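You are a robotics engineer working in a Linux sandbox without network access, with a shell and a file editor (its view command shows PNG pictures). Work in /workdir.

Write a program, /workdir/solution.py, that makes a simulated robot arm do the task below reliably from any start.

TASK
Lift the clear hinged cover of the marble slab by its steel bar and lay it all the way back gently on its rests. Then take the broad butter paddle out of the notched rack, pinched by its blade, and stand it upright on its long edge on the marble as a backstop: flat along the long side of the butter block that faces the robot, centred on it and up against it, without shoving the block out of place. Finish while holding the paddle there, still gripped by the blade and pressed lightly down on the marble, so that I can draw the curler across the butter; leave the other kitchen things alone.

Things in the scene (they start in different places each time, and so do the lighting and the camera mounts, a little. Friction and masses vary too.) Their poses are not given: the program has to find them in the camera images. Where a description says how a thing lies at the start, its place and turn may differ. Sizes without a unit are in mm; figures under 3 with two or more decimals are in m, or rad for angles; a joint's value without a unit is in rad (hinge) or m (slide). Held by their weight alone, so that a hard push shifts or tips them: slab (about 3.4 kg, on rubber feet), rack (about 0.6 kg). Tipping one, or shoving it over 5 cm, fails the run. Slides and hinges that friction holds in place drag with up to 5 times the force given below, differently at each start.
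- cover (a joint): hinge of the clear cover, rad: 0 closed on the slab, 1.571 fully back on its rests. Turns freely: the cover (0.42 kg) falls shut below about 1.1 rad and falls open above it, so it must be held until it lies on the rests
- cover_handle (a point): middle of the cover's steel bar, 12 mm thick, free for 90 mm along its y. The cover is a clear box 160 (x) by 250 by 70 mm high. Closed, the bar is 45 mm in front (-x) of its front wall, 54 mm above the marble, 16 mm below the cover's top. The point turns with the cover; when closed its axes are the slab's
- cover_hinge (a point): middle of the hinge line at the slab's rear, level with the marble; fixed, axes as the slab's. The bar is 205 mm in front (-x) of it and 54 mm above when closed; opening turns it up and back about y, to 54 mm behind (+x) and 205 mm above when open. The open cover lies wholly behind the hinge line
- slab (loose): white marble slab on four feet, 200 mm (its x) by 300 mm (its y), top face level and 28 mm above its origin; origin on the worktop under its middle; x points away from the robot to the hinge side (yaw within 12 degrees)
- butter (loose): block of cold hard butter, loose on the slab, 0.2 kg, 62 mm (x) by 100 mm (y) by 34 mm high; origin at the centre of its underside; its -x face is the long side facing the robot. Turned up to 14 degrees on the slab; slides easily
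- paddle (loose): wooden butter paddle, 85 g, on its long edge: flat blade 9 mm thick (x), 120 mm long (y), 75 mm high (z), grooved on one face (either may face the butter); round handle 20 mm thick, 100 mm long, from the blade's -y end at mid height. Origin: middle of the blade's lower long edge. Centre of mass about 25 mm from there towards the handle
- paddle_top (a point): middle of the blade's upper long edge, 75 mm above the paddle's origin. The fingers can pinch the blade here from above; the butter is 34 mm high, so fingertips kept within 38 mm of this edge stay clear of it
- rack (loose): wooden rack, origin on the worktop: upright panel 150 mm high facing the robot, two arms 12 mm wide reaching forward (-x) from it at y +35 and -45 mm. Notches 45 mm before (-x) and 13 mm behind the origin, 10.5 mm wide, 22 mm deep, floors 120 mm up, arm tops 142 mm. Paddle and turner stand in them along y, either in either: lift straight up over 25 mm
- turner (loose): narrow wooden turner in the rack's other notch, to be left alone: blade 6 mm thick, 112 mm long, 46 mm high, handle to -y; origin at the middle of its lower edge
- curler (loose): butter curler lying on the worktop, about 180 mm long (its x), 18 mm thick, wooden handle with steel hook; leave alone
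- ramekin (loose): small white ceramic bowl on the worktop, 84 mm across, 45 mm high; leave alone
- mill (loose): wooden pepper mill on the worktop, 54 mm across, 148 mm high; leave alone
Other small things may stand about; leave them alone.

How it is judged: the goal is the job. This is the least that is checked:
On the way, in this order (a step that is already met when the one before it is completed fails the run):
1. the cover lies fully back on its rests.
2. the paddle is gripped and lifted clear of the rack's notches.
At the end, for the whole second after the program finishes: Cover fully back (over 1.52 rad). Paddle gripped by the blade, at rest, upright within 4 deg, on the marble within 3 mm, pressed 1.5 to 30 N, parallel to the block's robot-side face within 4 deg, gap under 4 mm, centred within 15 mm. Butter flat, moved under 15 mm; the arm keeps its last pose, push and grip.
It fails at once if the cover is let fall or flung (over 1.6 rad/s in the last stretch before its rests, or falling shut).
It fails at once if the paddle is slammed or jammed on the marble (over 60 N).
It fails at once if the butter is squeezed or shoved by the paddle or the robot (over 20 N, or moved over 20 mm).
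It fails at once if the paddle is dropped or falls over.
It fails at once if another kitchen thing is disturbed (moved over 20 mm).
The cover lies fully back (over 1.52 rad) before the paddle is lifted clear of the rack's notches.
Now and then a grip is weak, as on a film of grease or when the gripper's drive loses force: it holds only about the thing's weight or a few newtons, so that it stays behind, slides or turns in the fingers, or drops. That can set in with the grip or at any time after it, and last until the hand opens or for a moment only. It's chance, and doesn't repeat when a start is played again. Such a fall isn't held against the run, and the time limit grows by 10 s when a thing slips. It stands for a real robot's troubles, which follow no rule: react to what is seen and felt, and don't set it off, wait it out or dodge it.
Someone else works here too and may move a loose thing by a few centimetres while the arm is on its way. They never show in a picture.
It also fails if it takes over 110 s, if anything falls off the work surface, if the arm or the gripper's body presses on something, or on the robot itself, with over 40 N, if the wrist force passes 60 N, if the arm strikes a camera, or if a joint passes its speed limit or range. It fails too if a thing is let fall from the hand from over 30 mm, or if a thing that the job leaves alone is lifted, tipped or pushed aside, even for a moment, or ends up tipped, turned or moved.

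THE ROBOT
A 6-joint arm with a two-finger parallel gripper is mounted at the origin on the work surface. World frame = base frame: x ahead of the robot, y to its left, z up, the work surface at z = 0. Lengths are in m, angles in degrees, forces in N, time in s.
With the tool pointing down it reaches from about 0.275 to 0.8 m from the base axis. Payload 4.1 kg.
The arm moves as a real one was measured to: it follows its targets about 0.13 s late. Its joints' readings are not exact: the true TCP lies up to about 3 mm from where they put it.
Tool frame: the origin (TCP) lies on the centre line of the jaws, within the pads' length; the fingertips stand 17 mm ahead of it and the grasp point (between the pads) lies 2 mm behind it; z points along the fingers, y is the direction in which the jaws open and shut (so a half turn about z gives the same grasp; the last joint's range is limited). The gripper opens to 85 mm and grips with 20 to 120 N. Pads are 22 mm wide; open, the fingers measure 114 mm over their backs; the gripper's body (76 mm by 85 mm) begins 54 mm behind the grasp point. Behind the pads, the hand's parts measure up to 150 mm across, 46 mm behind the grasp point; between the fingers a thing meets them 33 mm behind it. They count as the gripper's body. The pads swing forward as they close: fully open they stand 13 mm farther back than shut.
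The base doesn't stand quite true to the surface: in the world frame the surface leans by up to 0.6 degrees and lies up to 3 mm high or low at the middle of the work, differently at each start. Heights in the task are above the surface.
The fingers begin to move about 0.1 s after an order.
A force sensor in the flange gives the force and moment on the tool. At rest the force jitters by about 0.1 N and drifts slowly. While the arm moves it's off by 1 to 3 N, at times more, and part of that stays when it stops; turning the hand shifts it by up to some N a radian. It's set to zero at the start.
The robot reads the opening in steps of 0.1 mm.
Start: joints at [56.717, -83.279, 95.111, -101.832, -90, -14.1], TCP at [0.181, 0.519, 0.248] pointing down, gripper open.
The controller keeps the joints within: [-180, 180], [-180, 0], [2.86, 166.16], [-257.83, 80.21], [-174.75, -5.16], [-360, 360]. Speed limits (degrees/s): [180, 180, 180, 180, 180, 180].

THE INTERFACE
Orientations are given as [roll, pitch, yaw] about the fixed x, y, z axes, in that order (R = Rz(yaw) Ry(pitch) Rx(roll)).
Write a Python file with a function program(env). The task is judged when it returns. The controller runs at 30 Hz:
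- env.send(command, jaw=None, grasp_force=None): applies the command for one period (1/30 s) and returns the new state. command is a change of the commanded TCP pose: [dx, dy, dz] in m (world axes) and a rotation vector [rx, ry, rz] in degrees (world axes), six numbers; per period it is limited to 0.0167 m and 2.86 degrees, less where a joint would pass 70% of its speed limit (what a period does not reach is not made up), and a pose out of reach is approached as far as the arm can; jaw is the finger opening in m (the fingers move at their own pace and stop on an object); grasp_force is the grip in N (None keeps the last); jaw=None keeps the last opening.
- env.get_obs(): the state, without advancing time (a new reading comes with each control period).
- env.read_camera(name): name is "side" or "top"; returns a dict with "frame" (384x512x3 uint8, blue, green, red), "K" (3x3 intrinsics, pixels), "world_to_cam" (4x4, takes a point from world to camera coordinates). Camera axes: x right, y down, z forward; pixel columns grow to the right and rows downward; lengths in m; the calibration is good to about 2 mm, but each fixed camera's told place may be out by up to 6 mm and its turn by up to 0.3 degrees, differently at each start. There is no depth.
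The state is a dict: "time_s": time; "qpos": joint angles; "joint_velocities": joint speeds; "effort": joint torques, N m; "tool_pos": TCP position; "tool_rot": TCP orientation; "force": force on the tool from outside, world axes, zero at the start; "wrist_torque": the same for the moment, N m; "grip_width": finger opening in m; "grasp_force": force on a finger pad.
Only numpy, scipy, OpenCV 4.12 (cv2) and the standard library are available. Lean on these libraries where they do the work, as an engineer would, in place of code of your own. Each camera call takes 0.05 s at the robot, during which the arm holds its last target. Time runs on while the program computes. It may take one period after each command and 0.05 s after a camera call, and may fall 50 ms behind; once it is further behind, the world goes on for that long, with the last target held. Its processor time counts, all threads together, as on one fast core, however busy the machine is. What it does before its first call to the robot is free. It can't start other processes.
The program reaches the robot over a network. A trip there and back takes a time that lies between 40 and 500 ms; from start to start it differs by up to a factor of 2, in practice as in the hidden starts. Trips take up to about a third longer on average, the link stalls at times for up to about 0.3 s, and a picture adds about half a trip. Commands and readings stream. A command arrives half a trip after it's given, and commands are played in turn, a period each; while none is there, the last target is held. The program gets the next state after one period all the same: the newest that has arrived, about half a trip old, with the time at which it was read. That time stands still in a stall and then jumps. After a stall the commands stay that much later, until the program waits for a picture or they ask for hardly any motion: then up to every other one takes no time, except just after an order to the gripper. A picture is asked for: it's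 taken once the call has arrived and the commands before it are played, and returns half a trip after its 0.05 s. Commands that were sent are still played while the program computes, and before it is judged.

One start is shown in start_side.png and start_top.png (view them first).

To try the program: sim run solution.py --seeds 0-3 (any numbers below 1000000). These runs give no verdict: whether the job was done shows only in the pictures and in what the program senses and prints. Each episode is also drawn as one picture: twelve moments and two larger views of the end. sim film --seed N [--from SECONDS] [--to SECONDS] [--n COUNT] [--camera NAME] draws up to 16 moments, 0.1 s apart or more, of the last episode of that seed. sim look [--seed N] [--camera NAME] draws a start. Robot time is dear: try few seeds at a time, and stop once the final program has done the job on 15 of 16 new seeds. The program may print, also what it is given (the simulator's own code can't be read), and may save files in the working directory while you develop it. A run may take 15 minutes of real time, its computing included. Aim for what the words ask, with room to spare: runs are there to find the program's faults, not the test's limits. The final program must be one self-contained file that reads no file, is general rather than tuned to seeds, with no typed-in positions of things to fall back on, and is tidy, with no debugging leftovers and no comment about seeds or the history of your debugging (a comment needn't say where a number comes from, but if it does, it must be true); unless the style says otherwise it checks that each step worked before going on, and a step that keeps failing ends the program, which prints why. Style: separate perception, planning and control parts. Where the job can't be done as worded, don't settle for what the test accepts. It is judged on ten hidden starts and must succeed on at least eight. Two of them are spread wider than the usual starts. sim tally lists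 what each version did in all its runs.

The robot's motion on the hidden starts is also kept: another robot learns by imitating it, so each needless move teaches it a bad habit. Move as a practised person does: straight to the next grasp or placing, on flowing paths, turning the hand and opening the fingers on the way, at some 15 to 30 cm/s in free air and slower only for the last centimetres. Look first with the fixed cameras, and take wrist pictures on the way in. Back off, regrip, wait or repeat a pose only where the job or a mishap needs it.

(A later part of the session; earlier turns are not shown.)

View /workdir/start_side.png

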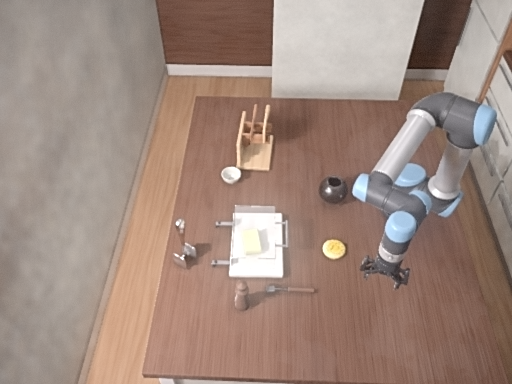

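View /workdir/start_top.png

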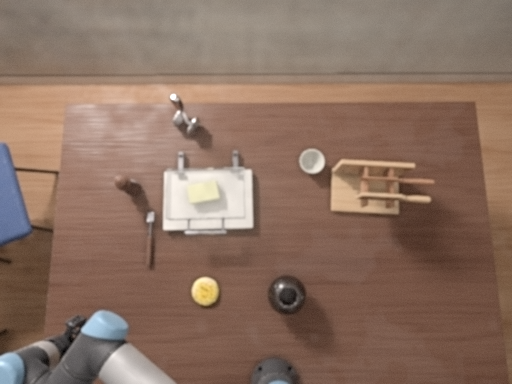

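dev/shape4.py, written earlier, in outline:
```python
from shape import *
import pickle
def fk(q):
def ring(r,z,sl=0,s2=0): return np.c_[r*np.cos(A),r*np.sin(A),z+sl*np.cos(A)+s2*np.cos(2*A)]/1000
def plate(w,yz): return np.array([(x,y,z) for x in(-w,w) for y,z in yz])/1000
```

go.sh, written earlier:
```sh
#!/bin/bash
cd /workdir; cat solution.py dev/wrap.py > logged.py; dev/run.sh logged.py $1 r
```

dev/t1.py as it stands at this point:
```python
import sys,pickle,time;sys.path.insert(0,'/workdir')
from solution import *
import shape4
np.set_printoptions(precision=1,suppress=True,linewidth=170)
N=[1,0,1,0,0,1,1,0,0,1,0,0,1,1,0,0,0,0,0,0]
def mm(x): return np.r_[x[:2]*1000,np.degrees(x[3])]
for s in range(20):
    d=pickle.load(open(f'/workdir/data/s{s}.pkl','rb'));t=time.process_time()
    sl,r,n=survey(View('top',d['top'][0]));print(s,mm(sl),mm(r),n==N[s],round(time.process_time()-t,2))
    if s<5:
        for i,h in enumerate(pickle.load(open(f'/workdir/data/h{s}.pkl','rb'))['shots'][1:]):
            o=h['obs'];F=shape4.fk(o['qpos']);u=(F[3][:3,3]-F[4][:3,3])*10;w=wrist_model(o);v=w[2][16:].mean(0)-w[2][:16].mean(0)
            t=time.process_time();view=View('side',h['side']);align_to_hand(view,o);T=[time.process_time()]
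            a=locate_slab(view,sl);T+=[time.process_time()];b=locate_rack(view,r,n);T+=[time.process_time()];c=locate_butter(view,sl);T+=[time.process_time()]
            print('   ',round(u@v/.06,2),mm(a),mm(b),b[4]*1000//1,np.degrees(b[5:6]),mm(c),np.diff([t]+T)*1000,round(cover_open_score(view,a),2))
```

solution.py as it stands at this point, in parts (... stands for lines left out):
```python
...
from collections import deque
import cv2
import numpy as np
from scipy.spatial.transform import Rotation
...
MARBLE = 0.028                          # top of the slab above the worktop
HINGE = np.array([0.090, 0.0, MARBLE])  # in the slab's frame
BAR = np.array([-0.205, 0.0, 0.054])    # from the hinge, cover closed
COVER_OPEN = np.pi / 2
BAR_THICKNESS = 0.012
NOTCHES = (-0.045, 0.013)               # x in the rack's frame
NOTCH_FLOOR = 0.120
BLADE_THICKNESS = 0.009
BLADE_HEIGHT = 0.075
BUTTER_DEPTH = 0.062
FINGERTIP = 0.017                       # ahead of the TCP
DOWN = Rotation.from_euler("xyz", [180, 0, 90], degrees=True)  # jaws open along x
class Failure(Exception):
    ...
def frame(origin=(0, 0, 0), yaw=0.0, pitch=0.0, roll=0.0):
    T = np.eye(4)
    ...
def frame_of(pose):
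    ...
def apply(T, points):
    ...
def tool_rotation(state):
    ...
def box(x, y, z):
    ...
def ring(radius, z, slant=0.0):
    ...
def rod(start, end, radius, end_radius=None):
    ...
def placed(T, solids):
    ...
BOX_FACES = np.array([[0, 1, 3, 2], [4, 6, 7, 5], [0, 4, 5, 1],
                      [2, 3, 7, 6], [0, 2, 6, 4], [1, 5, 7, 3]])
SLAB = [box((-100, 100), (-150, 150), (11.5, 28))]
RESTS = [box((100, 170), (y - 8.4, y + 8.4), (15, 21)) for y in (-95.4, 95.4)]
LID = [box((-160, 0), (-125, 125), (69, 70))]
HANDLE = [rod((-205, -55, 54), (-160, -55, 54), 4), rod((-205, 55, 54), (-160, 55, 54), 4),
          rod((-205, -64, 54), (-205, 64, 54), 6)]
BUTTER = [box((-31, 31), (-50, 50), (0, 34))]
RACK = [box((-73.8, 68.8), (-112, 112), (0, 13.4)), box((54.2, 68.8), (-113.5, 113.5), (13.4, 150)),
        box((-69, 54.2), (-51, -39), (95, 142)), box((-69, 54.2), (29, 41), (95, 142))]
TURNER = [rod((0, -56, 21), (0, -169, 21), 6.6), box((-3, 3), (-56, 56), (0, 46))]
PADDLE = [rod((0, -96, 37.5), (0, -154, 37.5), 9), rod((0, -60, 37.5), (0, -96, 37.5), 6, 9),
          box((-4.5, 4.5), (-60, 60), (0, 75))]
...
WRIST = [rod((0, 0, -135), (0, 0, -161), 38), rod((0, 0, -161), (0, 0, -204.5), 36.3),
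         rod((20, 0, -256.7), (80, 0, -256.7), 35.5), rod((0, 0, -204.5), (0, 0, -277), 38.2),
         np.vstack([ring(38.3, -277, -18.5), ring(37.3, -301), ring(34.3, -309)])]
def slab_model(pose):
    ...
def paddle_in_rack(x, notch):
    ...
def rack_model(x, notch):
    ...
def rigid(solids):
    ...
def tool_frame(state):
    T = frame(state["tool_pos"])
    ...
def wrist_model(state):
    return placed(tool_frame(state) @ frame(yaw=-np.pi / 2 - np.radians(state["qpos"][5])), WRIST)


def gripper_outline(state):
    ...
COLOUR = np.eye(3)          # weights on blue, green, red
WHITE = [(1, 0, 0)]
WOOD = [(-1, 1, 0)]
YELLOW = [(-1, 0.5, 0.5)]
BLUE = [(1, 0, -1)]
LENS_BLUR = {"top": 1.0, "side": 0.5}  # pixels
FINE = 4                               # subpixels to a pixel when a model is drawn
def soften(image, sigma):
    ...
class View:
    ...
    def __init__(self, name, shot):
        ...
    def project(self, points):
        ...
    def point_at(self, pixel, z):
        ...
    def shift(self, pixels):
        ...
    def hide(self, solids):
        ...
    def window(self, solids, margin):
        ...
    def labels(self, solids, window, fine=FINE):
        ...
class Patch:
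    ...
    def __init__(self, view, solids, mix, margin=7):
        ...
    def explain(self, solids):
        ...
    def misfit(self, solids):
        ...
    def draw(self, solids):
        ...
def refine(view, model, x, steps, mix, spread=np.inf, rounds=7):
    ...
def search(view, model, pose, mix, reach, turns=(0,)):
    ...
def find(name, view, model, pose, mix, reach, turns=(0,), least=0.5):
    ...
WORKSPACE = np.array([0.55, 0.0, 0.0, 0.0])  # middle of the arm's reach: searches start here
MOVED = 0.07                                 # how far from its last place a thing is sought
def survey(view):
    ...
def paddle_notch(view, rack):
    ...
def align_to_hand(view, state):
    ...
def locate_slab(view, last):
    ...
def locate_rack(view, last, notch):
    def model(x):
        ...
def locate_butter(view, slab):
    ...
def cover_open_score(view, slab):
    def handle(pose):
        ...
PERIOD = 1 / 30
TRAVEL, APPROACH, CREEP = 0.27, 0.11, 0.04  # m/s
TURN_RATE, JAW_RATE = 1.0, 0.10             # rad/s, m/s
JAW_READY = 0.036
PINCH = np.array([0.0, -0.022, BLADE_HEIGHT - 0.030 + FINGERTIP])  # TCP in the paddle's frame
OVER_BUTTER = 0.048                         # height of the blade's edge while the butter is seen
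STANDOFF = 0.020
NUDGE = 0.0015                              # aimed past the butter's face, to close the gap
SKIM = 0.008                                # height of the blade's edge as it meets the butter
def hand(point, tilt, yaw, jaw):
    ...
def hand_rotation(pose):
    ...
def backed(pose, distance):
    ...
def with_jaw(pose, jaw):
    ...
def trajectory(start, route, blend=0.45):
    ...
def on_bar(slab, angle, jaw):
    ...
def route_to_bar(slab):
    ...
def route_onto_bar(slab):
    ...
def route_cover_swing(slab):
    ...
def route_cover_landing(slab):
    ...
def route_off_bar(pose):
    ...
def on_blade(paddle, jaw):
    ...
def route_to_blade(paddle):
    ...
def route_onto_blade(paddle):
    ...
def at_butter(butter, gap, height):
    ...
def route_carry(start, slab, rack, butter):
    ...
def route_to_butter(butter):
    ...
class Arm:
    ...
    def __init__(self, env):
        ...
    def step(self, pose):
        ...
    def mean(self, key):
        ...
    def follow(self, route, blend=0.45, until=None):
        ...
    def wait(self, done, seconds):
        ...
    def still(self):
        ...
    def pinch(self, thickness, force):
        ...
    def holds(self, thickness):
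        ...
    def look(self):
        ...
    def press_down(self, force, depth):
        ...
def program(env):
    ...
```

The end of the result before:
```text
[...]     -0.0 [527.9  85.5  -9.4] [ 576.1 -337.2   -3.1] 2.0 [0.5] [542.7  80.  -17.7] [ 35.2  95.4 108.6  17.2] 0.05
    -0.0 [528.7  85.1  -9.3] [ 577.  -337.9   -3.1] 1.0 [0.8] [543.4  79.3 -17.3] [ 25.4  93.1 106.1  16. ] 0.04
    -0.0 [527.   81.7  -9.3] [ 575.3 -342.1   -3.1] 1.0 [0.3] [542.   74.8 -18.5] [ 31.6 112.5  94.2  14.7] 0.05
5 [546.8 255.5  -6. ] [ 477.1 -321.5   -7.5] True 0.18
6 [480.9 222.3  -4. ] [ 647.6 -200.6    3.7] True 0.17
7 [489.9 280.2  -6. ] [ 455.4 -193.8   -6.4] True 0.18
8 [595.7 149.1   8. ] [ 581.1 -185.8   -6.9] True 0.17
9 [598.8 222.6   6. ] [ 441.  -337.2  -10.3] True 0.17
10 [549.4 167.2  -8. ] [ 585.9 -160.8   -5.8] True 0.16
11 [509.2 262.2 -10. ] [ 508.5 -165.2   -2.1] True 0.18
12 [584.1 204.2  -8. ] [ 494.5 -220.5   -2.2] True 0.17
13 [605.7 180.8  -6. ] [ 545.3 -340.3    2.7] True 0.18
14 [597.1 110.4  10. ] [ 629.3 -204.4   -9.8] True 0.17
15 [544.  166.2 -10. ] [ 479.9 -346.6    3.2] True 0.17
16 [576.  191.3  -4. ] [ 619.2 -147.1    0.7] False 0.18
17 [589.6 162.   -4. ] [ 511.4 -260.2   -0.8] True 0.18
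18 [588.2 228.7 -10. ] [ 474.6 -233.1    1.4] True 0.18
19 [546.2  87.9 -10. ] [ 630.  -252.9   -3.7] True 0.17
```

```bash
cd /workdir/dev; python3 - <<'E'
import sys,pickle;sys.path.insert(0,'/workdir')
from solution import *
import shape4
for h in pickle.load(open('/workdir/data/h0.pkl','rb'))['shots']:
    o=h['obs'];F=shape4.fk(o['qpos']);u=tool_rotation(o).inv().apply((F[3][:3,3]-F[4][:3,3])*10);print(np.degrees(np.arctan2(u[1],u[0])),o['qpos'][5])
d=pickle.load(open('/workdir/data/s16.pkl','rb'))
cv2.imwrite('/tmp/a.png',cv2.resize(d['top'][0]['frame'][140:230,270:400],None,fx=6,fy=6,interpolation=cv2.INTER_CUBIC))
E
```

View /tmp/a.png

```text
-165.89973784494853 -14.100262155051508
-119.65448073499539 -60.34551926500467
-78.69029021432202 -101.30970978567801
-106.71205169234426 -73.28794830765581
```

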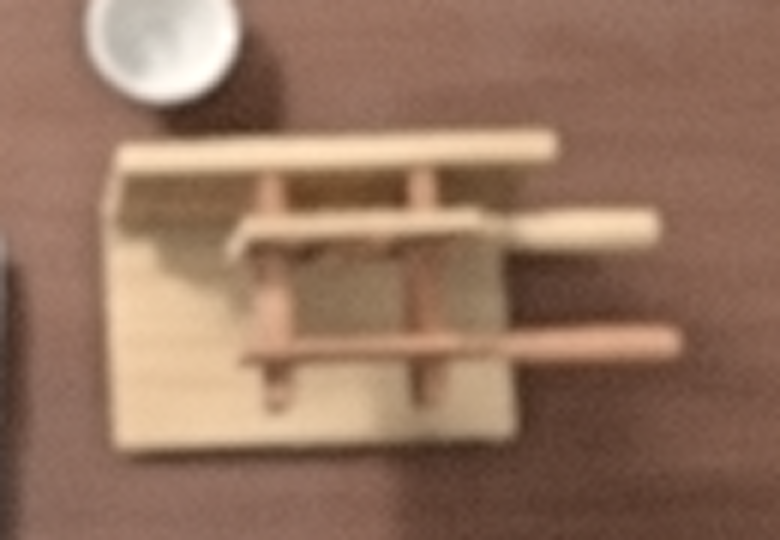

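```bash
cd /workdir/dev; sed -i 's/yaw=-np.pi \/ 2 - np.radians/yaw=np.pi - np.radians/' ../solution.py; sed -i 's/N=\[1,0,1,0,0,1,1,0,0,1,0,0,1,1,0,0,0/N=[1,0,1,0,0,1,1,0,0,1,0,0,1,1,0,0,1/' t1.py; OPENBLAS_NUM_THREADS=1 python3 t1.py | head -20; ./go.sh 0-1
```

```text
0 [489.  183.6 -12. ] [ 656.8 -138.1  -11. ] True 0.29
    1.0 [482.6 179.8 -10.9] [ 651.2 -138.6  -11. ] 1.0 [-0.7] [506.  195.9  -5.3] [ 39.5 164.6 134.5  16.2] 0.16
    1.0 [483.5 178.4 -10.8] [ 652.2 -140.4  -11. ] -2.0 [-0.5] [507.3 194.8  -5.2] [ 37.6 155.5 205.1  26.6] 0.17
    1.0 [482.4 180.6 -10.8] [ 650.7 -137.9  -11.1] 1.0 [-0.7] [505.7 196.3  -5.7] [ 34.8 107.9 144.2  16.1] 0.16
1 [485.2 282.1  12. ] [ 563.1 -297.9   -2.2] True 0.18
    1.0 [483.6 271.5  10.2] [ 562.8 -300.6   -2.2] 3.0 [0.6] [491.3 277.8   8. ] [ 26.2 205.5 183.6  38.8] 0.11
    1.0 [485.5 270.   10.3] [ 565.1 -303.9   -2.3] 3.0 [0.8] [493.1 275.9   7.7] [ 39.5 186.  272.   35.6] 0.09
    1.0 [482.3 275.7  10.4] [ 562.6 -301.6   -2.2] 2.0 [0.7] [490.5 276.2   7.9] [ 33.8 195.9 213.9  35.4] 0.1
2 [539.5 201.3 -10. ] [ 568.7 -172.7   -8.7] True 0.28
    1.0 [530.  199.2  -9.6] [ 559.9 -171.6   -8.9] 1.0 [-0.6] [547.3 209.6 -20.7] [ 18.9 111.5 138.6  25.5] -0.04
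    1.0 [532.4 200.9  -9.5] [ 562.3 -169.5   -8.9] -1.0 [-0.5] [550.2 212.4 -20.9] [ 30.5 147.7 115.   13.9] -0.01
    1.0 [530.9 200.8  -9.5] [ 562.1 -170.2  -10.5] -18.0 [-1.9] [548.5 212.6 -21.4] [ 21.4 201.5 317.3  34.7] -0.02
3 [603.3 185.9   2. ] [ 629.5 -242.9   -2.5] True 0.25
    1.0 [603.8 190.    1.7] [ 629.2 -237.7   -2.7] -1.0 [-1.] [606.3 186.7  -7.7] [ 20.3 114.6 144.4  13.5] 0.03
    1.0 [604.3 192.3   1.6] [ 629.7 -234.3   -2.7] -2.0 [-0.9] [606.6 191.   -7.9] [ 19.1 113.7 135.4  12.4] 0.04
    1.0 [602.9 191.3   1.7] [ 641.8 -323.5   -2.1] 0.0 [0.4] [605.1 188.8  -7.8] [ 18.4 118.6 104.6  19.1] 0.04
4 [527.7  88.4 -10. ] [ 570.3 -335.    -3.3] True 0.19
    1.0 [528.4  86.4  -9.4] [ 576.7 -335.9   -3.1] 2.0 [0.5] [543.2  80.3 -17.5] [ 34.9 140.1 147.4  26.4] 0.05
    1.0 [528.   85.3  -9.4] [ 576.2 -337.9   -3.1] 1.0 [0.8] [542.7  79.7 -17.6] [ 34.4 142.2 165.7  33.1] 0.04
    1.0 [528.2  86.5  -9.3] [ 576.6 -335.7   -3.1] 2.0 [0.3] [542.8  80.3 -17.8] [ 28.6 143.6 177.   27. ] 0.06
seed 0: ran (23.72 s, 0.17 s of it while the program computed)
  peaks (forces smoothed over 0.04 s; joint_speed as a share of its limit): {'wrist_N': 19.49, 'joint_speed': 0.38}
  printed:
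    [ 0.489   0.1836  0.     -0.2094] [ 0.6568 -0.1381  0.     -0.192   0.      0.      0.    ] 1
    [ 0.4848  0.1809  0.     -0.189 ]
    True
    [ 0.6609 -0.1528  0.     -0.28   -0.0013  0.0013  0.    ] [ 0.509   0.1988  0.028  -0.1013] 0.37072741985321045
    True
    [ 0.5083  0.2017  0.028  -0.1   ]
    True
seed 1: ran (25.44 s, 0.12 s of it while the program computed)
  peaks (forces smoothed over 0.04 s; joint_speed as a share of its limit): {'wrist_N': 20.04, 'joint_speed': 0.42}
  printed:
    [0.4852 0.2821 0.     0.2094] [ 0.5631 -0.2979  0.     -0.0376  0.      0.      0.    ] 0
    [0.4845 0.2738 0.     0.1794]
    True
    [ 0.5652 -0.3034 -0.     -0.0368  0.005   0.0142  0.    ] [0.4938 0.2783 0.028  0.1507] 0.4664480686187744
    True
    [0.4914 0.2801 0.028  0.1494]
    True
seed 0 drawn, picture: /workdir/pics/film_27_0.png
seed 1 drawn, picture: /workdir/pics/film_27_1.png
2 run
```

View /workdir/pics/film_27_0.png

```bash
cd /workdir/dev; cat > tr.py <<'E'
import sys,pickle,numpy as np
np.set_printoptions(precision=1,suppress=True,linewidth=170,floatmode='fixed')
d=pickle.load(open(f'/workdir/data/r{sys.argv[1]}.pkl','rb'));a,b,k=map(float,sys.argv[2:5])
p=d['o0']['tool_pos'].copy();sh={i:n for n,i,_ in d['shots']}
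for i,(c,j,o) in enumerate(d['log']):
    p+=c[:3]
    if a<=o['time_s']<=b and (i%k==0 or i in sh): print('%5.2f'%o['time_s'],p*1000,o['tool_pos']*1000,'j%.1f w%.1f g%.0f'%(j*1000,o['grip_width']*1000,o['grasp_force']),o['force'],o['wrist_torque']*100,sh.get(i,''))
E
python3 tr.py 0 3.5 30 4
```

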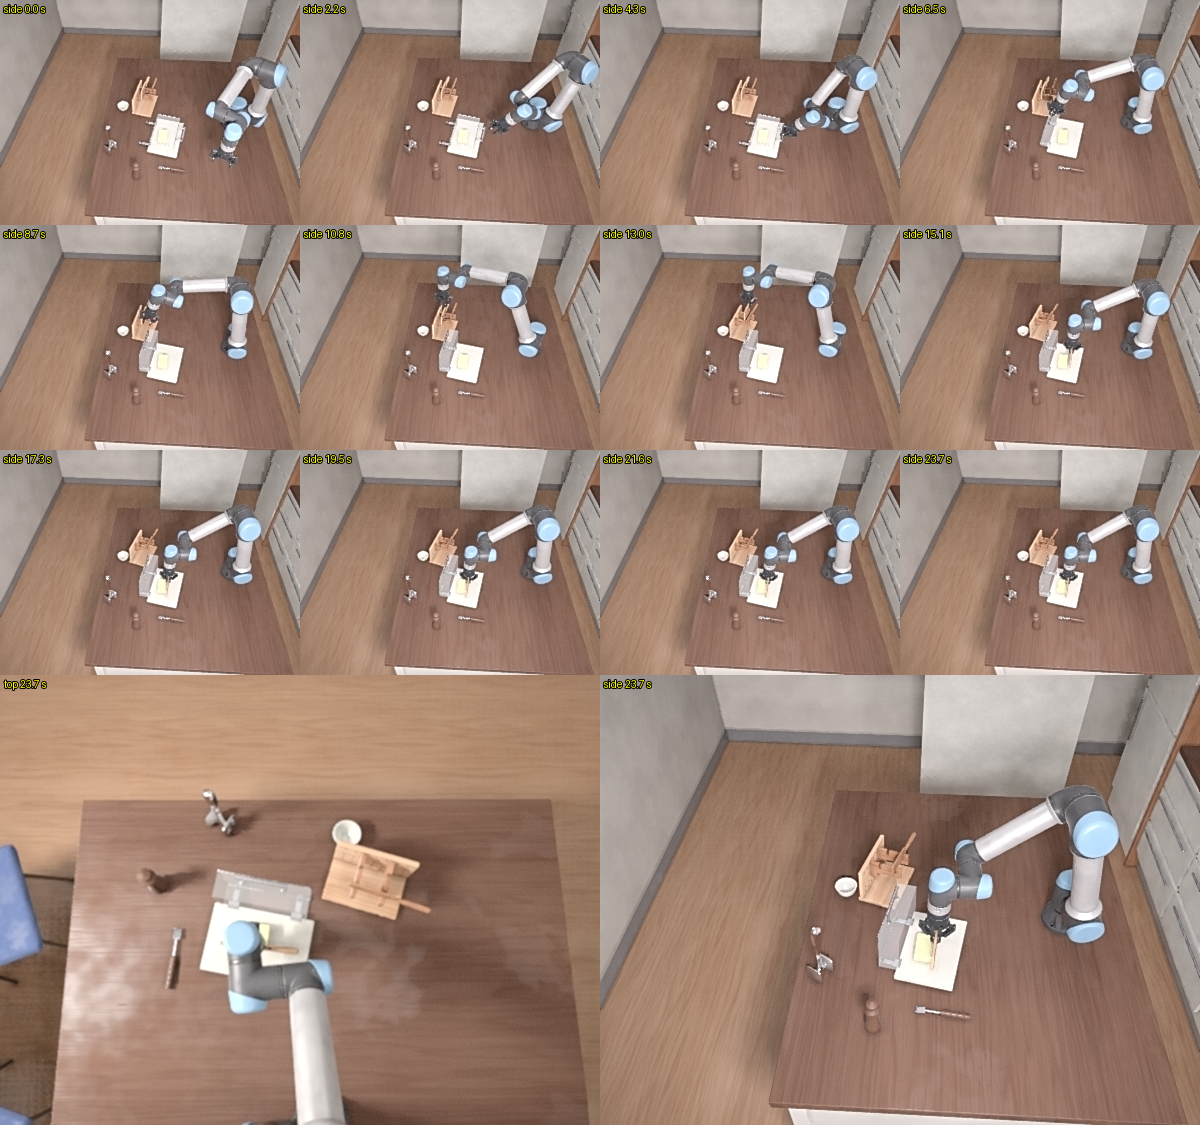

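```text
 3.60 [371.7 202.5  82.1] [359.6 205.2 100.4] j28.0 w32.7 g0 [-1.8 -0.1 -1.9] [14.9 96.2  0.2] 
 3.73 [371.8 202.5  82.0] [366.1 203.6  90.3] j27.8 w29.9 g0 [-1.7 -0.1 -0.9] [17.4 96.5  0.6] 
 3.86 [371.8 202.5  82.0] [370.3 202.7  84.0] j19.7 w28.3 g0 [-0.9 -0.3 -0.3] [16.5 97.8  0.4] 
 3.99 [371.8 202.5  82.0] [371.6 202.5  82.3] j6.4 w28.0 g0 [-1.2  1.1 -0.1] [20.6 97.3  1.9] 
 4.12 [371.8 202.5  82.0] [371.8 202.5  82.0] j0.1 w25.8 g0 [-1.3  0.7 -0.2] [20.8 97.0  1.2] 
 4.26 [371.8 202.5  82.0] [371.8 202.5  82.0] j0.0 w14.2 g0 [-0.7  0.6 -0.4] [20.4 96.0  1.2] 
 4.40 [372.0 202.4  82.8] [371.6 202.5  81.8] j0.0 w11.1 g21 [-5.5  1.1  0.3] [ 28.1 175.4  -3.6] 
 4.53 [374.3 202.0  90.4] [371.6 202.5  81.8] j0.0 w11.1 g21 [-5.3  1.3  0.1] [ 27.6 175.3  -3.8] 
 4.67 [379.9 200.9 106.2] [371.6 202.5  81.9] j0.0 w11.1 g21 [-3.9  1.0 -3.2] [ 42.8 181.7   6.2] 
 4.79 [389.5 199.1 127.0] [372.3 202.4  84.6] j0.0 w11.1 g21 [-5.5  1.6 -3.5] [ 58.1 212.2  13.4] 
 4.92 [402.3 196.6 148.5] [375.5 201.8  94.7] j0.0 w11.1 g22 [-14.9   2.1   0.0] [ 49.0 402.2 -19.7] 
 5.06 [417.6 193.7 168.4] [382.3 200.6 111.8] j0.0 w11.1 g22 [-19.3  -0.2   1.6] [ 27.7 454.7 -37.3] 
 5.17 [435.2 190.4 186.2] [391.7 198.9 130.3] j0.0 w11.1 g21 [-15.1  -2.4   2.5] [  9.8 346.4 -36.7] 
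 5.33 [454.7 186.6 201.9] [407.2 196.0 154.2] j0.0 w11.1 g21 [-8.5 -0.6 -1.0] [ -1.7 242.7 -28.7] 
 5.45 [475.9 182.6 215.0] [422.2 193.0 172.5] j0.0 w11.1 g21 [-7.0 -0.6  0.9] [  0.1 207.8 -23.7] 
 5.59 [498.5 178.2 225.5] [441.4 189.3 190.8] j0.0 w11.1 g21 [-7.7 -0.1  1.7] [-11.0 194.1 -24.6] 
 5.72 [522.1 173.7 233.1] [461.5 185.5 205.8] j0.0 w11.1 g21 [-3.2 -2.3  1.4] [ -7.8 170.1 -21.2] 
 5.85 [546.4 169.1 237.8] [481.7 181.5 217.6] j0.0 w11.1 g21 [-3.7 -1.5 -1.1] [-11.1 160.1 -20.7] 
 5.99 [568.8 164.8 239.7] [506.0 176.9 227.9] j0.0 w11.1 g21 [-2.9  0.0  3.3] [-25.9 133.1 -22.2] 
 6.12 [585.9 161.5 239.4] [529.9 172.3 234.7] j0.0 w11.1 g21 [-3.4 -0.8  0.5] [-16.4 131.3 -17.4] 
 6.27 [597.8 159.2 238.4] [555.0 167.5 238.7] j0.0 w11.1 g21 [-3.7 -2.0  1.7] [-17.3  93.8 -13.3] 
 6.40 [606.2 157.6 237.2] [575.3 163.5 239.6] j0.0 w11.1 g20 [-2.7 -0.3 -1.8] [  6.9 117.9  -4.9] 
 6.53 [612.9 156.3 236.0] [589.5 160.8 239.0] j0.0 w11.1 g20 [-3.0 -1.3 -2.0] [ 11.9 117.1  -2.9] 
 6.66 [617.9 155.4 235.0] [600.3 158.7 237.9] j0.0 w11.1 g21 [-0.8  0.7  0.2] [12.6 99.3 -2.4] 
 6.78 [619.1 155.2 234.8] [607.8 157.3 236.9] j0.0 w11.1 g20 [-2.6 -0.6  0.1] [ 5.1 94.8 -3.1] 
 6.92 [619.5 155.1 234.7] [614.5 156.0 235.6] j12.1 w11.1 g20 [-2.3  0.6  0.7] [10.5 92.0 -2.2] 
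 7.07 [621.5 154.7 234.2] [618.2 155.3 234.8] j17.5 w11.1 g20 [-1.9  0.0 -0.3] [12.6 89.3  0.2] 
 7.18 [623.7 154.3 233.6] [619.0 155.2 234.7] j23.3 w11.1 g20 [-2.2  0.7  0.2] [ 9.9 94.1 -1.6] 
 7.33 [625.7 153.9 233.1] [620.3 154.9 234.5] j28.8 w14.4 g0 [ 0.5 -0.1 -0.1] [ 4.6 37.8  0.9] 
 7.46 [626.2 153.8 233.0] [622.3 154.6 234.0] j30.0 w20.1 g0 [-1.2  0.3 -0.6] [10.1 58.0  1.0] 
 7.59 [625.7 153.9 234.4] [624.4 154.2 233.5] j30.2 w25.9 g0 [-0.8  0.7 -0.8] [13.1 58.7 -0.1] 
 7.72 [622.1 154.6 244.3] [625.8 153.9 233.1] j31.3 w29.7 g0 [-0.5  1.0 -0.8] [12.1 56.1  0.6] 
 7.86 [615.4 155.1 263.5] [626.0 153.8 233.2] j33.5 w30.0 g0 [-0.4  0.6 -0.6] [13.5 57.6  0.9] 
 7.99 [611.7 145.6 279.0] [624.5 154.1 237.3] j35.4 w30.5 g0 [-1.6 -0.6 -1.8] [10.6 58.2  1.1] 
 8.12 [614.8 118.6 283.5] [620.1 154.8 249.5] j36.0 w32.1 g0 [-1.5  0.5 -0.9] [11.4 58.2  1.6] 
 8.25 [621.0  83.6 282.9] [614.4 152.8 267.8] j36.0 w34.5 g0 [-1.1  0.3 -0.2] [22.6 62.5  4.7] 
 8.39 [627.4  48.1 282.1] [613.0 136.7 280.4] j36.0 w35.8 g0 [-1.7  1.4  1.2] [26.1 61.1  5.1] 
 8.51 [633.8  12.7 281.2] [616.6 111.2 283.0] j36.0 w36.0 g0 [-1.7  3.7 -0.5] [17.4 51.7  2.4] 
 8.65 [640.2 -22.7 280.4] [623.0  74.6 282.6] j36.0 w36.0 g0 [-1.2 -2.7 -2.1] [10.7 45.4 -0.7] 
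 8.80 [646.6 -58.1 279.5] [630.2  34.8 281.8] j36.0 w36.0 g0 [ 0.1  1.3 -1.3] [10.1 37.4 -0.1] 
 8.93 [653.0 -93.5 278.7] [636.2   1.6 281.0] j36.0 w36.0 g0 [-2.3  0.3  0.8] [ 8.2 31.2  0.9] 
 9.06 [ 659.2 -128.2  277.0] [642.5 -33.8 280.2] j36.0 w36.0 g0 [-3.1 -0.2  0.4] [ 6.9 28.2  0.9] 
 9.19 [ 663.7 -153.4  267.5] [648.9 -69.2 279.3] j36.0 w36.0 g0 [-0.6 -1.7 -0.6] [ 1.7 20.1  0.8] 
 9.32 [ 665.3 -161.7  253.0] [ 654.9 -102.4  278.5] j36.0 w36.0 g0 [-0.8  0.9 -0.6] [ 5.7 13.0 -0.3] 
 9.45 [ 665.3 -162.2  247.2] [ 660.8 -134.8  274.8] j36.0 w36.0 g0 [-0.4 -0.3  1.8] [-9.7  5.1 -0.3] 
10.01 [ 665.3 -162.2  247.0] [ 665.3 -162.2  247.0] j36.0 w36.0 g0 [-1.3 -0.2  0.9] [-1.1  4.9  0.7] side
10.12 [ 665.3 -162.2  247.0] [ 665.3 -162.2  247.0] j36.0 w36.0 g0 [-1.2  0.3  0.6] [0.7 4.8 1.3] 
10.26 [ 665.4 -163.3  245.5] [ 665.3 -162.2  247.0] j36.0 w36.0 g0 [-1.5  0.1  0.9] [0.3 5.9 1.4] 
10.40 [ 665.9 -168.1  238.8] [ 665.3 -162.2  247.0] j36.0 w36.0 g0 [-1.3  0.1  0.8] [-0.1  4.9 -0.2] 
10.53 [ 666.6 -174.9  227.3] [ 665.4 -162.5  246.7] j35.4 w36.0 g0 [-1.5  0.2  0.9] [2.3 5.4 0.8] 
10.66 [ 667.0 -178.4  213.8] [ 665.7 -164.8  243.5] j32.9 w36.0 g0 [ 0.3 -0.6  1.0] [3.4 2.7 0.9] 
10.79 [ 667.0 -178.8  199.4] [ 666.3 -170.5  235.1] j29.0 w35.8 g0 [-2.7 -1.3  0.8] [-0.0  4.2  0.3] 
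10.92 [ 667.0 -178.8  187.5] [ 666.7 -175.8  223.8] j25.6 w34.6 g0 [ 0.4 -0.4 -0.4] [0.2 2.4 0.3] 
11.06 [ 667.0 -178.8  182.5] [ 667.0 -178.4  209.1] j24.1 w31.2 g0 [0.0 0.2 0.7] [-1.8  2.8  0.4] 
11.19 [ 667.0 -178.8  182.0] [ 667.0 -178.8  195.4] j24.0 w27.2 g0 [-1.7  1.0 -0.8] [0.3 3.1 0.6] 
11.32 [ 667.0 -178.8  182.0] [ 666.9 -178.8  185.9] j18.8 w24.7 g0 [-2.1 -0.3 -0.4] [ 0.8 13.2  1.5] 
11.45 [ 667.0 -178.8  182.0] [ 666.9 -178.8  182.8] j5.8 w24.1 g1 [-3.3  0.6  2.3] [14.3 75.6  3.7] 
11.58 [ 667.0 -178.8  182.0] [ 666.9 -178.9  182.3] j0.0 w23.4 g2 [-3.4  0.8  2.9] [16.4 83.3  4.1] 
11.72 [ 667.0 -178.8  182.0] [ 666.9 -178.8  182.2] j0.0 w13.5 g1 [-3.5  0.9  2.9] [18.1 82.9  2.2] 
11.84 [ 667.0 -178.8  182.1] [ 667.2 -179.0  182.4] j0.0 w8.3 g49 [ 1.3 -1.2 -0.4] [-30.1 -47.6 -23.1] 
12.00 [ 667.0 -178.8  185.2] [ 667.1 -178.9  182.4] j0.0 w8.3 g50 [0.3 0.2 2.3] [ -8.6 -10.8   0.5] 
12.12 [ 667.0 -178.8  195.5] [ 667.1 -178.9  182.3] j0.0 w8.3 g50 [ 0.6 -0.1  1.9] [ -9.6 -13.0   0.2] 
12.25 [ 667.0 -178.8  212.0] [ 666.9 -178.8  182.8] j0.0 w8.3 g50 [-0.4  1.0 -1.5] [0.7 3.0 0.2] 
12.38 [ 665.4 -177.8  230.9] [ 666.9 -178.8  187.2] j0.0 w8.3 g49 [-0.8  0.4 -2.3] [-4.2 -7.1 -3.2] 
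12.52 [ 653.3 -170.2  243.7] [ 666.9 -178.8  199.7] j0.0 w8.3 g50 [-0.7  1.5 -2.8] [-3.3 -2.3 -1.7] 
12.66 [ 627.4 -153.9  246.9] [ 666.7 -178.6  218.1] j0.0 w8.3 g50 [ 0.3 -0.6 -1.0] [-4.5 -4.3  0.2] 
12.79 [ 597.1 -134.7  247.0] [ 661.7 -175.6  235.0] j0.0 w8.3 g50 [-0.3  0.1 -1.5] [-10.6 -13.9  -0.2] 
12.93 [ 566.7 -115.5  247.0] [ 644.7 -164.8  244.3] j0.0 w8.3 g49 [ 1.2 -1.6 -1.3] [ -8.9 -11.5  -0.4] 
13.06 [536.2 -96.3 247.0] [ 617.5 -147.6  246.8] j0.0 w8.3 g49 [ 0.1  0.3 -0.1] [-1.7 -2.9 -1.1] 
13.19 [507.0 -76.3 247.0] [ 587.5 -128.6  247.2] j0.0 w8.3 g49 [-0.1  0.6 -0.4] [-1.4  0.5  0.9] 
13.32 [486.7 -50.7 247.0] [ 557.1 -109.4  247.3] j0.0 w8.3 g49 [ 0.3 -1.3 -1.2] [-3.3  4.5 -0.0] 
13.46 [478.0 -17.5 247.0] [526.9 -90.0 247.3] j0.0 w8.3 g49 [-1.2  0.6  0.6] [-4.0  6.9  1.2] 
13.60 [473.2  18.1 247.0] [499.3 -66.5 247.3] j0.0 w8.3 g49 [-2.1 -0.2 -2.5] [-9.4 15.9  1.6] 
13.73 [468.5  53.8 247.0] [484.0 -37.7 247.2] j0.0 w8.3 g49 [-2.4 -0.2 -0.5] [-8.1 11.6  0.4] 
13.86 [463.8  89.5 247.0] [477.1  -5.9 247.1] j0.0 w8.3 g49 [-2.7 -0.1 -1.1] [-2.7  5.2  0.2] 
13.99 [459.1 125.2 247.0] [472.1  29.5 247.0] j0.0 w8.3 g49 [-2.9  0.3  1.3] [ 0.3  4.1 -0.3] 
14.12 [454.7 158.4 245.0] [467.6  62.9 247.0] j0.0 w8.3 g49 [-0.8 -0.3 -0.3] [-2.6  4.0  0.1] 
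14.26 [452.1 178.2 231.9] [462.7 100.8 247.0] j0.0 w8.3 g49 [-1.7 -0.9 -2.5] [-1.6  6.1  1.3] 
14.38 [451.6 182.5 206.1] [458.3 133.8 246.7] j0.0 w8.3 g49 [-1.2 -1.8 -0.4] [2.4 6.8 0.5] 
14.53 [451.6 182.5 176.9] [454.2 164.7 240.9] j0.0 w8.3 g49 [-1.5  1.7  0.9] [15.2  9.2  0.6] 
14.65 [451.6 182.5 151.7] [452.4 178.5 224.7] j0.0 w8.3 g49 [-2.1  0.8  0.1] [13.4  5.6 -0.2] 
14.80 [451.6 182.5 139.6] [451.9 182.2 194.6] j0.0 w8.3 g49 [-2.0  0.1  0.6] [1.3 6.1 1.0] 
14.93 [451.6 182.5 138.0] [451.7 182.5 168.4] j0.0 w8.3 g49 [-1.7 -0.7 -2.4] [1.0 6.4 0.8] 
15.37 [451.6 182.5 138.0] [451.5 182.5 138.0] j0.0 w8.3 g49 [-1.7  0.2 -1.1] [-2.2  4.7  0.9] side
15.47 [451.9 182.6 137.8] [451.5 182.5 138.0] j0.0 w8.3 g49 [-1.5 -0.2 -0.9] [-2.1  7.1  1.5] 
15.59 [454.6 183.3 134.4] [451.5 182.5 137.9] j0.0 w8.3 g49 [-2.0 -0.2 -0.5] [-2.6  5.3  0.1] 
15.73 [459.2 184.1 124.6] [451.6 182.5 137.9] j0.0 w8.3 g49 [-1.4  0.0 -0.7] [-3.0  6.6  0.0] 
15.87 [462.4 184.2 111.7] [452.9 182.9 136.6] j0.0 w8.3 g49 [-2.1  1.0 -0.6] [ 0.8 10.6  0.2] 
15.99 [465.1 184.0 103.0] [456.3 183.6 131.2] j0.0 w8.3 g49 [-2.8  0.2  0.2] [-0.3  9.1  0.0] 
16.13 [468.0 183.7 100.0] [460.4 184.1 119.4] j0.0 w8.3 g49 [-1.6  0.2 -1.4] [-0.4  6.3 -0.2] 
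16.26 [470.7 183.4  98.8] [463.1 184.1 108.8] j0.0 w8.3 g49 [-1.8 -0.1 -1.4] [-0.3  7.9  1.7] 
16.40 [472.1 183.3  98.1] [465.9 183.8 102.1] j0.0 w8.3 g49 [-2.9 -0.4 -1.2] [-1.1  7.7 -0.1] 
16.53 [472.3 183.2  98.0] [468.8 183.6  99.7] j0.0 w8.3 g49 [-2.0  0.6 -0.7] [-0.1  4.8  0.5] 
16.66 [472.3 183.2  97.4] [470.7 183.4  98.6] j0.0 w8.3 g49 [-2.5  0.8 -0.9] [ 2.3 12.3  0.9] 
16.81 [472.3 183.2  96.7] [471.9 183.3  98.1] j0.0 w8.3 g49 [-2.6  0.9 -1.5] [ 1.4 13.0  1.4] 
16.93 [472.3 183.2  96.3] [472.2 183.2  97.8] j0.0 w8.3 g49 [-1.7  0.1 -1.2] [-0.6 13.7  0.8] 
17.07 [472.3 183.2  95.6] [472.2 183.2  97.0] j0.0 w8.3 g49 [-2.0 -0.0 -0.7] [ 0.2 13.6  0.7] 
17.20 [472.3 183.2  95.1] [472.2 183.2  96.5] j0.0 w8.3 g49 [-2.0  0.0 -0.6] [ 0.7 15.7  1.1] 
17.33 [472.3 183.2  94.7] [472.2 183.2  96.0] j0.0 w8.3 g49 [-2.1  0.1 -1.0] [ 0.0 14.0  0.9] 
17.46 [472.3 183.2  94.0] [472.2 183.2  95.4] j0.0 w8.3 g49 [-2.4 -0.4 -1.1] [-3.6 15.0  1.8] 
17.59 [472.3 183.2  93.5] [472.2 183.2  94.9] j0.0 w8.3 g49 [-2.5 -0.2 -1.6] [-2.2 16.7  1.2] 
17.73 [472.3 183.2  93.0] [472.2 183.2  94.3] j0.0 w8.3 g49 [-2.7  0.3 -1.6] [-1.4 13.8  1.7] 
17.86 [472.3 183.2  92.4] [472.2 183.2  93.8] j0.0 w8.3 g50 [-2.5  0.9 -0.8] [-2.1 17.8  1.1] 
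17.99 [472.3 183.2  91.9] [472.2 183.2  93.3] j0.0 w8.9 g10 [-1.8  0.6 -0.5] [ 1.5  5.6 -0.1] 
18.14 [472.3 183.2  91.3] [472.3 183.2  92.7] j0.0 w8.9 g6 [-1.9  0.3  1.2] [ 1.9 15.3 -0.3] 
18.26 [472.3 183.2  90.8] [472.3 183.3  92.3] j0.0 w8.9 g6 [-2.3  0.1  0.6] [ 1.1 18.9  0.7] 
18.38 [472.3 183.2  90.4] [472.3 183.3  91.8] j0.0 w8.9 g6 [-1.6  0.4  0.8] [ 1.7 18.2  1.2] 
18.54 [472.3 183.2  89.8] [472.3 183.3  91.1] j0.0 w8.9 g6 [-1.9  0.0  1.4] [ 1.4 18.3  1.1] 
18.67 [472.3 183.2  89.3] [472.3 183.3  90.7] j0.0 w8.9 g6 [-2.4  0.2  0.5] [ 1.8 18.2  0.1] 
18.81 [472.3 183.2  88.8] [472.3 183.2  90.1] j0.0 w8.9 g6 [-1.9  0.7  0.9] [ 3.0 18.4  0.7] 
18.93 [472.3 183.2  88.3] [472.3 183.3  89.6] j0.0 w8.9 g6 [-1.6 -0.0  0.3] [ 1.6 17.6  0.5] 
19.07 [472.3 183.2  87.8] [472.3 183.3  89.1] j0.0 w8.9 g6 [-1.9 -0.3  0.4] [-0.4 17.7  0.3] 
19.21 [472.3 183.2  87.2] [472.3 183.3  88.6] j0.0 w8.9 g6 [-2.0  0.4  0.5] [ 2.4 17.5 -0.5] 
19.33 [472.3 183.2  86.7] [472.3 183.3  88.1] j0.0 w8.9 g6 [-2.6  0.3 -0.2] [ 1.5 18.8  0.0] 
19.47 [472.3 183.2  86.2] [472.3 183.3  87.6] j0.0 w8.9 g6 [-2.5  0.3  0.4] [ 2.6 18.3 -1.4] 
19.61 [472.3 183.2  85.7] [472.3 183.3  87.0] j0.0 w8.9 g6 [-1.4  1.1  0.5] [ 4.4 17.1 -0.7] 
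19.74 [472.3 183.2  85.2] [472.3 183.3  86.6] j0.0 w8.9 g6 [-2.1  0.6  1.2] [ 4.3 17.1  0.1] 
19.86 [472.3 183.2  84.7] [472.3 183.3  86.1] j0.0 w8.9 g6 [-1.9  0.4  1.1] [ 2.7 18.5 -0.8] 
20.00 [472.3 183.2  84.2] [472.3 183.3  85.6] j0.0 w8.9 g6 [-1.9  0.8  1.1] [ 3.6 17.6  0.5] 
20.14 [472.3 183.2  83.7] [472.3 183.3  85.0] j0.0 w8.9 g6 [-2.2  0.5  1.1] [ 4.7 18.6 -1.1] 
20.25 [472.3 183.2  83.2] [472.3 183.3  84.6] j0.0 w8.9 g6 [-2.1  0.7  0.7] [ 3.9 18.0 -0.3] 
20.39 [472.3 183.2  82.7] [472.3 183.2  84.1] j0.0 w8.9 g6 [-1.9  0.1  1.2] [ 2.3 18.1  0.2] 
20.53 [472.3 183.2  82.2] [472.3 183.3  83.6] j0.0 w8.9 g6 [-1.2  0.2  0.6] [ 1.2 17.4 -0.3] 
20.67 [472.3 183.2  81.8] [472.3 183.3  83.1] j0.0 w8.9 g6 [-1.2  0.5  0.2] [ 2.6 15.0 -0.3] 
20.79 [472.3 183.2  81.3] [472.4 183.3  82.7] j0.0 w8.9 g7 [-2.1  0.0  4.5] [-0.0 25.7 -1.3] 
20.93 [472.3 183.2  81.3] [472.7 183.3  82.6] j0.0 w9.0 g8 [-3.3 -0.0  9.1] [-4.1 41.5 -2.1] 
21.07 [472.3 183.2  81.3] [472.9 183.3  82.4] j0.0 w9.0 g10 [-3.9  0.0 14.8] [-4.3 54.2 -3.4] 
21.20 [472.3 183.2  81.3] [473.0 183.3  82.4] j0.0 w9.0 g11 [-4.2  0.4 15.9] [-5.0 58.1 -3.5] 
21.34 [472.3 183.2  81.3] [473.0 183.3  82.4] j0.0 w9.0 g11 [-4.0  0.0 15.9] [-2.7 56.3 -3.4] 
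21.48 [472.3 183.2  81.3] [473.0 183.3  82.4] j0.0 w9.0 g11 [-4.2  0.3 16.2] [-3.5 56.7 -3.0] 
21.60 [472.3 183.2  81.3] [473.0 183.3  82.4] j0.0 w9.0 g11 [-3.8 -0.1 16.2] [-3.8 57.2 -4.6] 
21.73 [472.3 183.2  81.3] [473.0 183.3  82.4] j0.0 w9.0 g11 [-4.1  0.3 15.7] [-3.9 57.0 -3.5] 
22.19 [472.3 183.2  81.3] [473.0 183.3  82.4] j0.0 w9.0 g11 [-3.9  0.4 16.0] [-3.0 57.3 -4.2] side
```

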